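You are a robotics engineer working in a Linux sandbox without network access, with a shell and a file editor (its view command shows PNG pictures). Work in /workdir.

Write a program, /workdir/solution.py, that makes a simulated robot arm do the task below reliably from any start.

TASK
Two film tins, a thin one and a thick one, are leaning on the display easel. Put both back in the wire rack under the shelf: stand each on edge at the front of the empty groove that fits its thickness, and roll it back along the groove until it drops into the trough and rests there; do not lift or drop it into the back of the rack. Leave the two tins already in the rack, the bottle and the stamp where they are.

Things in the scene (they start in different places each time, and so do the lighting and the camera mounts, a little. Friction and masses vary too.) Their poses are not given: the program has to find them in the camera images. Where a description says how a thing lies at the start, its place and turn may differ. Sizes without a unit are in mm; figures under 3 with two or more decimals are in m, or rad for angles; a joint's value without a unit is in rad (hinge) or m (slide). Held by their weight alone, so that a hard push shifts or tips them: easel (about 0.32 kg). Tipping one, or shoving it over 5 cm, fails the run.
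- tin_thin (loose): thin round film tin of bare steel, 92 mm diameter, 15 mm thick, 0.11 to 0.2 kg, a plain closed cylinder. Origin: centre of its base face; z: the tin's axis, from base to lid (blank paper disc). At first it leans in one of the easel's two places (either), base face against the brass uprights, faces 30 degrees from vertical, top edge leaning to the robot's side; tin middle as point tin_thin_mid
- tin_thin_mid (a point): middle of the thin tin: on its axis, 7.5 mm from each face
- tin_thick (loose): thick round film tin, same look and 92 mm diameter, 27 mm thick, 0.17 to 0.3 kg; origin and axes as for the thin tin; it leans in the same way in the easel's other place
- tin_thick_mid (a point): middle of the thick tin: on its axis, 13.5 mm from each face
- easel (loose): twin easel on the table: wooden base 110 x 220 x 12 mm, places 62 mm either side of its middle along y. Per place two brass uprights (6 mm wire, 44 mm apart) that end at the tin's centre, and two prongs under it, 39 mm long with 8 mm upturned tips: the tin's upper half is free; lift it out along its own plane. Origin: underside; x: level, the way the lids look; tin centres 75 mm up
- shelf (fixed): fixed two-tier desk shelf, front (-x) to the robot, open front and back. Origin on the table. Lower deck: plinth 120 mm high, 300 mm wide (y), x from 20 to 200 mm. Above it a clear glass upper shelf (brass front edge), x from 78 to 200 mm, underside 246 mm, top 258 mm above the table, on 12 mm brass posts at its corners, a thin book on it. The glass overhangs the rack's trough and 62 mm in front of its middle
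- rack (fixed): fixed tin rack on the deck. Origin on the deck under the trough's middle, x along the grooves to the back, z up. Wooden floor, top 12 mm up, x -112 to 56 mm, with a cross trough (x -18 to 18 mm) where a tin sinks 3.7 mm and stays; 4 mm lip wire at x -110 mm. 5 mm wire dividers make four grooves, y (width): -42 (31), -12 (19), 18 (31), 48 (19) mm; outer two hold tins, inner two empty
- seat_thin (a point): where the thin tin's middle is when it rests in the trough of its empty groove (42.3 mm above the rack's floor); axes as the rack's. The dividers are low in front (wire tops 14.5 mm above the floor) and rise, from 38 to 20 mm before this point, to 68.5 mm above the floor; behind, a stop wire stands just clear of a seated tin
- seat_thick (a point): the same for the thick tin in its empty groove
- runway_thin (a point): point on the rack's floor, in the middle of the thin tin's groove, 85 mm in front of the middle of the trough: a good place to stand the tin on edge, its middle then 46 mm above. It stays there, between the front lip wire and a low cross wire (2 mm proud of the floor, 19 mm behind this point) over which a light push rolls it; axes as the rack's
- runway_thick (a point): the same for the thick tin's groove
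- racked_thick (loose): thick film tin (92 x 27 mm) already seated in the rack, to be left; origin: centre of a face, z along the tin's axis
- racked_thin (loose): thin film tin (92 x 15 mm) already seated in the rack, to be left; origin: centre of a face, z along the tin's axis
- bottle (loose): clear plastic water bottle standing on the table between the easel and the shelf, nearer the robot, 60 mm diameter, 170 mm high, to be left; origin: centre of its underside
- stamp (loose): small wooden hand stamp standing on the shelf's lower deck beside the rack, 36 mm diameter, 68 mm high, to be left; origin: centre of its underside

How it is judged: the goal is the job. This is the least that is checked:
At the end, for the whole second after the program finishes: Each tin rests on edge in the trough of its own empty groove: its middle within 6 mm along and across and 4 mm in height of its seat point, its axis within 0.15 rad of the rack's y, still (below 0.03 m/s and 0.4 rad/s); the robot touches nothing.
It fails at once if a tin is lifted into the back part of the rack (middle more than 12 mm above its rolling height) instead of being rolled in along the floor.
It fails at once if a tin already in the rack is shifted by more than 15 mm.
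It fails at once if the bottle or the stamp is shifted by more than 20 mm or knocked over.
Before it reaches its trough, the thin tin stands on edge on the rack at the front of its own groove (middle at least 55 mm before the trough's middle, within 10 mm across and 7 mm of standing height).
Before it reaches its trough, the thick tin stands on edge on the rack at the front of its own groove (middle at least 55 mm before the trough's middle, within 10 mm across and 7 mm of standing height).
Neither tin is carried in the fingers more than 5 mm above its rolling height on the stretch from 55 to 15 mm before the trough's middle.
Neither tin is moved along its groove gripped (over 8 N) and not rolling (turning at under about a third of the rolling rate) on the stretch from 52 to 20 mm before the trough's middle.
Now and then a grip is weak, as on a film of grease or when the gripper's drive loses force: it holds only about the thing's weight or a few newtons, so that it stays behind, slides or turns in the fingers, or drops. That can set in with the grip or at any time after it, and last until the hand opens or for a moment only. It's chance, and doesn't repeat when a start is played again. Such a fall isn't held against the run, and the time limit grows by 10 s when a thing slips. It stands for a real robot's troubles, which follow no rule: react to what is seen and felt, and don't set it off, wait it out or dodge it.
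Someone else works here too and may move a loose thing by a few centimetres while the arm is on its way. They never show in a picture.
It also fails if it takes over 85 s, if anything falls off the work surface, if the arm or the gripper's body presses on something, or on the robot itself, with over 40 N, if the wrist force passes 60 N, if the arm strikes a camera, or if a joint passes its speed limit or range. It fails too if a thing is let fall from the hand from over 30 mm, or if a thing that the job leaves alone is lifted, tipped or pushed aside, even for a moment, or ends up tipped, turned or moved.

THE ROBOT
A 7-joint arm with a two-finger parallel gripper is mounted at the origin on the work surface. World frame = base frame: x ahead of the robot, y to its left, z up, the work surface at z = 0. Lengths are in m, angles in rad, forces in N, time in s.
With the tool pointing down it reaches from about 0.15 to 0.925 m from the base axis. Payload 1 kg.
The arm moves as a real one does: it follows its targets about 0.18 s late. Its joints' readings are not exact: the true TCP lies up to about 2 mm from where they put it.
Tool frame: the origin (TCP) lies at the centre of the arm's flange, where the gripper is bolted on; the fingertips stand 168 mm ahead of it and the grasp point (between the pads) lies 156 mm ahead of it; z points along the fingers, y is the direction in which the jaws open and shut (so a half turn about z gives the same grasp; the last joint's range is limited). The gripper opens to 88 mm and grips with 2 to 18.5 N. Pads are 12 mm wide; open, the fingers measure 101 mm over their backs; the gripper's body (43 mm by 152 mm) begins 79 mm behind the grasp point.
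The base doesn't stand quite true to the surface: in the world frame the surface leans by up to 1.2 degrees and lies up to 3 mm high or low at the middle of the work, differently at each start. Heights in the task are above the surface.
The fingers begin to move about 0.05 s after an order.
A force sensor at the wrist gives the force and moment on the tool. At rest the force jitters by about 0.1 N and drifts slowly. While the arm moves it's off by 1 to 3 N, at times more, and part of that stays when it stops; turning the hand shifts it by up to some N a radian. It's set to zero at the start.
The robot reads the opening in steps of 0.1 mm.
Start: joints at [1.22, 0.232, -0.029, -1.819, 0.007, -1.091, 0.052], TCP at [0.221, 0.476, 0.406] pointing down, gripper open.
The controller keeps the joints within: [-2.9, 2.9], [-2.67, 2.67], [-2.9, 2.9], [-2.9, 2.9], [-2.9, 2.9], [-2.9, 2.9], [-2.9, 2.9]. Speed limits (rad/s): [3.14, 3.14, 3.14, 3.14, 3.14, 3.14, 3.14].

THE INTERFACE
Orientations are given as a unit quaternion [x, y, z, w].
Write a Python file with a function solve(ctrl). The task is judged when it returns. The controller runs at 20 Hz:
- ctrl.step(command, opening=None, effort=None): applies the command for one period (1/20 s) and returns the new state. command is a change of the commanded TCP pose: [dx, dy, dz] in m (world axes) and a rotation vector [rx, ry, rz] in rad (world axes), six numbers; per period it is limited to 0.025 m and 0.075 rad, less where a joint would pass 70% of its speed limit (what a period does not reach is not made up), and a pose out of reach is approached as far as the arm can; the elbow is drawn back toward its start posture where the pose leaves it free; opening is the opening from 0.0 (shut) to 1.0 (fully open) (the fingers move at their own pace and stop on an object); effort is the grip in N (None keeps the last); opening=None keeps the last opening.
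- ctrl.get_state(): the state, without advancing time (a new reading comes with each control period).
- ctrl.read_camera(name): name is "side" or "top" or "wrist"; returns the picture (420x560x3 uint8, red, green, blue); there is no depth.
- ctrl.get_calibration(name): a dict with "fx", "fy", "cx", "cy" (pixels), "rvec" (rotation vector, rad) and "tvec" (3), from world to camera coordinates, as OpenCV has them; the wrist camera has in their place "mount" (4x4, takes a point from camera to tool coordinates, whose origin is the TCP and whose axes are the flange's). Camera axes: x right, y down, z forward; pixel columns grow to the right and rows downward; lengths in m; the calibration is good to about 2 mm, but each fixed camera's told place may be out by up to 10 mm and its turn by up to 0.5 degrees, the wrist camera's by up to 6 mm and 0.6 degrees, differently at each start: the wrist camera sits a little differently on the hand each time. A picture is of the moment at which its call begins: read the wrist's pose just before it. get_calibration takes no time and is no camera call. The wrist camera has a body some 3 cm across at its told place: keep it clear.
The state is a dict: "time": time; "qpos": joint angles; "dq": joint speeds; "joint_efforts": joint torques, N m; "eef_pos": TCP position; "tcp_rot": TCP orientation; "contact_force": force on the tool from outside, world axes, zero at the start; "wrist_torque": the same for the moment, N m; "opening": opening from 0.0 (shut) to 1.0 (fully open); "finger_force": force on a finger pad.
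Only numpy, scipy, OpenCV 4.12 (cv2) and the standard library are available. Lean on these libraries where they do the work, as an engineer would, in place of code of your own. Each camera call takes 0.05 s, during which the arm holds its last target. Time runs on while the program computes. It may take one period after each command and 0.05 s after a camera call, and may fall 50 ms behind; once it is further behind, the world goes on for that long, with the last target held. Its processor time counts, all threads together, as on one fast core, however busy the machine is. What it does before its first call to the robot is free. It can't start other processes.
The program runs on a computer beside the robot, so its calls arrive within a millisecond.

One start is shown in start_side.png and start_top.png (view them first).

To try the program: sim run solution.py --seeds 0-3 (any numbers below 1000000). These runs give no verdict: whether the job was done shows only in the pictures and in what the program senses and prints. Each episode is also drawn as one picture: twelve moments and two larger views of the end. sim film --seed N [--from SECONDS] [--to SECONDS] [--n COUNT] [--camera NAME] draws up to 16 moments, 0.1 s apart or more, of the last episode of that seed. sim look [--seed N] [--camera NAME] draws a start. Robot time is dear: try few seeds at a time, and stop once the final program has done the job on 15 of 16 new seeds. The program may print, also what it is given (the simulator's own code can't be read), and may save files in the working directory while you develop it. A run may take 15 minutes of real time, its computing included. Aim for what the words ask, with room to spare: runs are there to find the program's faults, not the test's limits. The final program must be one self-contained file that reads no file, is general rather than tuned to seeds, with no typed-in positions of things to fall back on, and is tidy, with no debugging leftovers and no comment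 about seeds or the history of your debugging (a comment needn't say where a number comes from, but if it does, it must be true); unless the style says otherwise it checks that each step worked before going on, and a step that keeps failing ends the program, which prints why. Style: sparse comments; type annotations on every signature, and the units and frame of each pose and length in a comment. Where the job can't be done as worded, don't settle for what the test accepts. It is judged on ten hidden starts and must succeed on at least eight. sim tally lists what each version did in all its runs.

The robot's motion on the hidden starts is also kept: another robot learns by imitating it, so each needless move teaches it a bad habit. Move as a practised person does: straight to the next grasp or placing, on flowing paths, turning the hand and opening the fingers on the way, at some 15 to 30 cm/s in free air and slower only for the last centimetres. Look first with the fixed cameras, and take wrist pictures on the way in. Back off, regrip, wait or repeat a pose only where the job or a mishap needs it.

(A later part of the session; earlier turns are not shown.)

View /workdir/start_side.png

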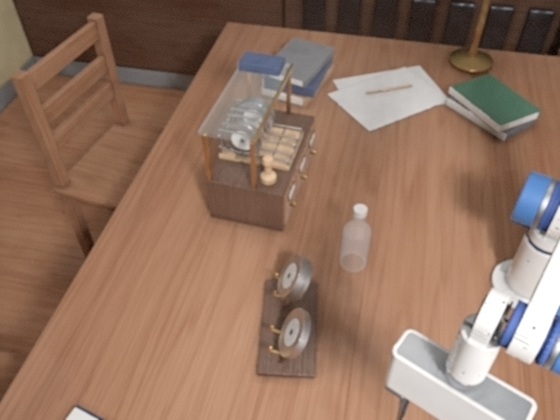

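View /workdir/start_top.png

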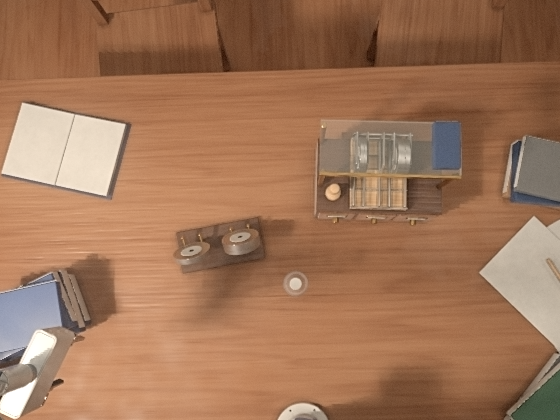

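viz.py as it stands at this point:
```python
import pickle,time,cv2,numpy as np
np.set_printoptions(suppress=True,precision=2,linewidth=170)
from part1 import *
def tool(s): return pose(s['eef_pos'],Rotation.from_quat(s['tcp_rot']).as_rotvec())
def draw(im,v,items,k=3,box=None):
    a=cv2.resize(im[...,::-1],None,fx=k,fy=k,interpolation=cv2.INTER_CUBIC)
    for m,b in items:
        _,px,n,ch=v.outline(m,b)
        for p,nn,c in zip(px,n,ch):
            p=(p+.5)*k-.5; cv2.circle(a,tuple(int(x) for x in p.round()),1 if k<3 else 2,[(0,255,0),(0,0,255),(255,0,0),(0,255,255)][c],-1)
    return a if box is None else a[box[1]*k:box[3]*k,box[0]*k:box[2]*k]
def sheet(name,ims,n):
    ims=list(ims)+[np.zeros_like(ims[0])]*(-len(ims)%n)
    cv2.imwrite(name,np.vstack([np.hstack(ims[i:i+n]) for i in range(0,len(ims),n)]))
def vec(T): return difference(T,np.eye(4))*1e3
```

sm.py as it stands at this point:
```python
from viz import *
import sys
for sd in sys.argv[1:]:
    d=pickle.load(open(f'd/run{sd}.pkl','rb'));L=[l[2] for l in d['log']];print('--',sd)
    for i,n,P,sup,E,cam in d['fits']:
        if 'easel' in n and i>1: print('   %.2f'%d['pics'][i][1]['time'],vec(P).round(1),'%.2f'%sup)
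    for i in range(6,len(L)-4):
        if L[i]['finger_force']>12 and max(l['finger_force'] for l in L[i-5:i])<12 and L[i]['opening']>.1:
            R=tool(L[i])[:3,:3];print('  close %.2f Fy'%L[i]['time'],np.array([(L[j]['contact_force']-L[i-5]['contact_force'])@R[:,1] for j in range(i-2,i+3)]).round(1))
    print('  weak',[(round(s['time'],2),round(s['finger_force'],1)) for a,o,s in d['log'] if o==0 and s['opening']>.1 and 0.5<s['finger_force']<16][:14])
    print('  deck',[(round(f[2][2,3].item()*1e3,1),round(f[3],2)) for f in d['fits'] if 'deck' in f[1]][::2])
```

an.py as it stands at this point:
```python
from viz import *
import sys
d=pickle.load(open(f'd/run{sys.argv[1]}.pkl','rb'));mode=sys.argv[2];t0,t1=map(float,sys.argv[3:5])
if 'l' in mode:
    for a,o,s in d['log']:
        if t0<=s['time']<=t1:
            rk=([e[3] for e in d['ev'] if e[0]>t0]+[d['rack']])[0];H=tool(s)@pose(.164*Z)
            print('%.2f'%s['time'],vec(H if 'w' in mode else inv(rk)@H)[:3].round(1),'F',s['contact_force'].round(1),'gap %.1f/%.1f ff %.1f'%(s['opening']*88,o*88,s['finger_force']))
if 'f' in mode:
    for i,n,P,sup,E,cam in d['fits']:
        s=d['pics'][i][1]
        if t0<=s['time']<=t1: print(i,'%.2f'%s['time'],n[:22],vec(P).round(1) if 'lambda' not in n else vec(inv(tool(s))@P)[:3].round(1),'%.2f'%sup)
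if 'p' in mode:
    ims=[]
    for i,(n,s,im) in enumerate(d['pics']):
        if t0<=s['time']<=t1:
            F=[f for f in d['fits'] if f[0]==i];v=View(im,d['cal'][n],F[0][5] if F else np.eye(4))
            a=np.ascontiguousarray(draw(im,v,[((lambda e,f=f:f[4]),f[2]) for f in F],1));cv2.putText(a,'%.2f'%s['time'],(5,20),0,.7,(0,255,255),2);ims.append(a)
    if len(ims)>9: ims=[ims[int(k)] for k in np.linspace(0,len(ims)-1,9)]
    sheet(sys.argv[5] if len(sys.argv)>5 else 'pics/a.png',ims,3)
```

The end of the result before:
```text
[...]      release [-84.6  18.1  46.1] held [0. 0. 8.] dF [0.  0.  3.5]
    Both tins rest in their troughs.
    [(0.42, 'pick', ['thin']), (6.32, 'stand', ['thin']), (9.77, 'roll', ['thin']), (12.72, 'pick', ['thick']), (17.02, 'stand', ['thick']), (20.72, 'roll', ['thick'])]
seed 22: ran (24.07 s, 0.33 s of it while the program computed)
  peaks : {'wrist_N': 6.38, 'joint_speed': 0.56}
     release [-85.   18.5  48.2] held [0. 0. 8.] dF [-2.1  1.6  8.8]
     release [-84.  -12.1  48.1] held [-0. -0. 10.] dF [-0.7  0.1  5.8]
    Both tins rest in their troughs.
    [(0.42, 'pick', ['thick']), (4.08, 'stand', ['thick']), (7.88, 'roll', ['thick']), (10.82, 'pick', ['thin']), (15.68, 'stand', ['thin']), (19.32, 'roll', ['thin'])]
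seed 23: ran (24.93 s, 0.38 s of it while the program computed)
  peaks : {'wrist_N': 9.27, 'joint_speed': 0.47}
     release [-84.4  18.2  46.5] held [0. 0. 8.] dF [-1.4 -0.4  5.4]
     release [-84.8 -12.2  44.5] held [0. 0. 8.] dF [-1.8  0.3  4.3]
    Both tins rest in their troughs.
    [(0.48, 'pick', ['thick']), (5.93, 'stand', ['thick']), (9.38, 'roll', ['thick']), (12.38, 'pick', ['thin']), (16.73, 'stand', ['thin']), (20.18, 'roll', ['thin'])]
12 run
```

```bash
cd /workdir; cat > ends.py <<'E'
from viz import *
import sys,glob,os
ims=[]
for sd in range(int(sys.argv[1]),int(sys.argv[2])+1):
    a=cv2.imread(max(glob.glob(f'pics/film_*_{sd}.png'),key=os.path.getmtime))[675:];a=cv2.resize(np.hstack([a[:300,130:480],a[80:380,680:1130]]),None,fx=.625,fy=.625,interpolation=cv2.INTER_AREA);cv2.putText(a,str(sd),(255,180),0,.6,(0,255,255),2);ims.append(a)
sheet('pics/a.png',ims,4)
E
python3 ends.py 12 23; python3 sm.py 16 13| grep -v deck; python3 sm.py 12 14 15 17 18 19 20 21 22 23 | grep 'weak\|close'; python3 an.py 16 lw 3.2 4.1;  python3 an.py 20 l 6.8 9.1 | awk 'NR%2'; python3 an.py 16 p 1.2 4.3 pics/b.png
```

View /workdir/pics/a.png

View /workdir/pics/b.png

```text
-- 16
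   1.12 [460.2 229.9  -2.    1.2  -2.2 317.4] 0.41
   1.12 [468.6 233.4  -6.3   1.2  -2.3 333.4] 0.87
   1.43 [465.7 238.2  -2.2   1.1  -2.4 332.7] 0.97
   1.52 [465.4 238.3  -1.9   0.9  -2.5 332. ] 0.96
   1.82 [465.2 238.2  -1.9   0.7  -2.6 331.6] 0.93
   1.98 [465.4 237.9  -2.1   0.4  -2.8 331.7] 0.95
   2.27 [465.3 238.   -1.8   0.1  -3.  331.3] 0.63
   2.27 [470.9 233.   -6.5   0.4  -2.9 341.2] 0.76
   13.43 [470.1 232.2  -8.1   0.4  -2.9 343.4] 0.38
   13.43 [462.5 239.5  -4.7   0.5  -3.  327.2] 0.87
   13.72 [462.6 239.2  -4.3   0.6  -3.1 328.9] 0.90
   14.03 [462.9 238.8  -3.7   0.6  -3.2 331.6] 0.89
   14.18 [462.9 238.7  -3.    0.6  -3.1 332.1] 0.76
   14.47 [462.7 238.9  -2.    0.7  -3.1 332.6] 0.52
   14.47 [472.8 227.2  -7.5   0.6  -3.1 335.7] 0.48
   14.82 [462.6 239.4  -1.6   0.6  -3.1 351. ] 0.70
   14.82 [474.  226.3  -8.9   0.6  -3.1 331.8] 0.51
   15.12 [462.4 239.5  -1.7   0.6  -3.1 353.5] 0.65
   15.12 [464.7 243.3  -2.9   0.7  -3.2 314.9] 0.55
   15.22 [462.8 239.4  -2.3   0.6  -2.9 350.8] 0.65
   15.22 [454.3 241.5  -1.8   0.5  -3.1 432.9] 0.58
   15.53 [463.  239.2  -2.9   0.6  -2.8 346.7] 0.83
   15.68 [464.1 238.3  -4.8   0.6  -2.7 342.1] 0.85
   15.97 [464.6 238.1  -5.5   0.6  -2.6 338.9] 0.49
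   15.97 [469.5 235.7  -6.8   0.6  -2.7 325.4] 0.67
  close 3.48 Fy [0.4 0.4 0.1 0.5 0.7]
  close 17.07 Fy [-0.3 -3.2 -1.4 -1.4 -1.4]
  weak [(17.02, 2.2)]
-- 13
   1.73 [ 535.   265.9    0.1    1.1   -2.2 -248.6] 0.41
   1.73 [ 531.7  250.8   -7.9    1.1   -2.2 -246.2] 0.93
   1.82 [ 530.1  252.2   -4.5    1.    -2.3 -249.6] 0.97
   2.12 [ 529.   253.6   -1.1    1.    -2.2 -251.5] 0.92
   2.33 [ 529.1  253.3   -1.5    1.    -2.2 -251.4] 0.90
   2.62 [ 528.8  253.7   -0.2    1.1   -2.1 -252.6] 0.72
   2.62 [ 532.   249.5   -3.9    1.    -2.2 -251.8] 0.84
   12.72 [ 529.4  253.2   -5.2    1.    -2.2 -264.8] 0.72
   12.72 [ 527.9  254.7   -2.2    1.1   -2.2 -252.5] 0.90
   12.93 [ 527.4  254.6   -1.4    1.1   -2.2 -245.6] 0.89
   13.22 [ 527.4  254.4   -1.     1.1   -2.2 -244.6] 0.89
   13.38 [ 527.4  254.3   -0.8    1.    -2.2 -245.2] 0.93
   13.68 [ 527.4  254.3   -0.2    1.    -2.1 -245.6] 0.74
   13.68 [ 530.2  251.4   -3.2    1.    -2.2 -251.4] 0.81
  close 3.73 Fy [ 0.5 -1.3  0.1  0.1  0.1]
  close 14.78 Fy [0.1 1.9 0.3 0.7 0.9]
  weak [(3.67, 0.7), (14.72, 2.8)]
  close 3.67 Fy [-0.3 -0.2 -0.1  0.4  0.5]
  close 14.53 Fy [-0.2  0.8  0.   0.2  0.5]
  weak [(14.47, 2.4)]
  close 3.52 Fy [ 0.   4.  -0.   0.6  0.8]
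  close 15.03 Fy [ 0.   4.3  0.1 -0.6 -0.2]
  weak [(3.48, 3.4), (14.97, 3.2)]
  close 5.46 Fy [0.  1.8 0.3 0.4 0.4]
  close 16.51 Fy [ 0.3  0.6  0.3  0.  -0.3]
  weak []
  close 5.33 Fy [-0.3 -0.8 -0.6 -0.8 -0.7]
  close 16.88 Fy [-0.1 -2.   0.  -0.7 -0.9]
  weak [(16.82, 3.1)]
  close 3.53 Fy [-0.   3.3  0.2  0.4  0.7]
  close 14.63 Fy [0.  3.4 0.4 0.3 0.6]
  weak [(3.48, 3.8), (14.58, 2.7)]
  close 3.62 Fy [0.3 0.3 0.4 0.4 0.7]
  close 14.92 Fy [-0.  -0.1  0.   0.   0.1]
  weak []
  close 3.23 Fy [-0.1 -0.3 -0.4  0.   0.2]
  close 15.72 Fy [-0.3  2.5  0.2  0.6  0.9]
  weak [(15.68, 2.1)]
  close 5.42 Fy [ 0.  -1.9 -1.5 -1.5 -1.3]
  close 16.22 Fy [-0.5 -1.  -1.3 -1.6 -1.6]
  weak [(5.37, 2.4), (16.17, 1.9)]
  close 3.17 Fy [ 0.1  2.5 -0.2  0.4  0.8]
  close 14.78 Fy [ 0.  -0.2  0.3  0.7  0.9]
  weak [(3.12, 3.0)]
  close 5.13 Fy [-0.1  2.   0.3 -0.3 -0.5]
  close 15.93 Fy [-0.2 -3.5 -1.5 -2.  -2.1]
  weak [(5.08, 0.8), (15.88, 3.5)]
3.23 [435.6 285.6  76.3] F [0.7 0.2 1. ] gap 45.0/0.0 ff 0.0
3.27 [436.  285.9  76. ] F [1.2 0.3 1. ] gap 40.9/0.0 ff 0.0
3.33 [436.2 286.2  75.8] F [1.1 0.3 0.9] gap 33.5/0.0 ff 0.0
3.38 [436.4 286.4  75.6] F [1.2 0.3 1. ] gap 24.7/0.0 ff 0.0
3.42 [436.4 286.6  75.6] F [1.1 0.3 1.1] gap 15.7/0.0 ff 0.0
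3.48 [436.6 286.6  75.7] F [ 0.4 -0.   1.7] gap 14.9/0.0 ff 18.5
3.52 [436.5 286.6  75.7] F [0.7 0.  2.1] gap 14.9/0.0 ff 18.5
3.58 [436.5 286.7  75.7] F [1.6 0.1 1. ] gap 14.9/0.0 ff 18.5
3.62 [436.4 286.6  75.8] F [ 2.2  0.3 -0.1] gap 14.9/0.0 ff 18.5
3.67 [436.  286.7  76. ] F [ 1.8  0.4 -1.1] gap 14.9/0.0 ff 18.5
3.73 [435.5 286.   77.6] F [ 1.6  0.7 -1.3] gap 14.9/0.0 ff 18.5
3.83 [431.2 284.2  86. ] F [ 1.5  0.2 -1. ] gap 14.9/0.0 ff 18.5
3.88 [428.1 284.2  91.1] F [ 1.1  0.  -0.4] gap 14.9/0.0 ff 18.5
3.92 [424.6 284.2  97.1] F [ 1.3 -0.1 -1.2] gap 14.9/0.0 ff 18.5
3.98 [420.1 284.6 104.3] F [ 1.5 -0.1 -0.9] gap 14.9/0.0 ff 18.5
4.03 [414.7 285.6 112.8] F [ 1.   0.4 -1.7] gap 14.9/0.0 ff 18.5
6.83 [-156.3   24.7  116. ] F [ 1.1 -0.1 -0.4] gap 14.9/0.0 ff 18.5
6.97 [-140.9    2.6  104. ] F [ 1.2 -2.   0. ] gap 14.9/0.0 ff 18.5
7.12 [-125.9   -3.9   88.4] F [ 2.3 -1.1 -0.9] gap 14.9/0.0 ff 18.5
7.22 [-118.2   -5.3   79.7] F [ 2.6 -0.5 -0.4] gap 14.9/0.0 ff 18.5
7.33 [-111.7   -6.3   73.5] F [ 1.7 -0.8 -1. ] gap 14.9/0.0 ff 18.5
7.42 [-106.    -7.4   68.7] F [ 2.2 -0.8 -0.2] gap 14.9/0.0 ff 18.5
7.53 [-101.2   -8.3   64.6] F [ 2.  -1.  -0.4] gap 14.9/0.0 ff 18.5
7.62 [-96.7  -9.9  61.7] F [ 2.7 -2.5  0.7] gap 14.9/0.0 ff 18.5
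7.78 [-98.6  -9.7  62.6] F [ 2.  -0.6 -0.1] gap 14.9/0.0 ff 18.5
7.92 [-103.9   -9.2   69.1] F [ 1.1 -0.4 -0.6] gap 14.9/0.0 ff 18.5
8.03 [-105.1  -10.7   72.7] F [ 1.7 -0.7 -0.1] gap 14.9/0.0 ff 18.5
8.12 [-103.2  -12.1   73. ] F [ 1.7 -0.8  0.1] gap 14.9/0.0 ff 18.5
8.22 [-99.7 -11.8  70.6] F [ 2.1 -0.6  0.1] gap 14.9/0.0 ff 18.5
8.32 [-96.3 -11.4  66.9] F [ 1.5 -0.6  0.1] gap 14.9/0.0 ff 18.5
8.43 [-93.4 -11.7  62.9] F [ 1.8 -0.9 -0.3] gap 14.9/0.0 ff 18.5
8.53 [-90.8 -11.9  59.4] F [ 1.8 -0.7 -0.6] gap 14.9/0.0 ff 18.5
8.62 [-88.7 -12.1  56.6] F [ 1.6 -0.7 -0.2] gap 14.9/0.0 ff 18.5
8.72 [-88.4 -12.7  53.5] F [ 1.3 -0.6 -0.5] gap 14.9/0.0 ff 18.5
8.82 [-88.9 -13.5  50.1] F [ 1.5 -0.9 -0.3] gap 14.9/0.0 ff 18.5
8.93 [-87.5 -12.5  49.1] F [ 0.7 -1.   3.9] gap 14.9/35.0 ff 18.5
9.03 [-87.8 -11.9  48.6] F [ 1.7 -0.8  0.9] gap 26.4/35.0 ff 0.0
```

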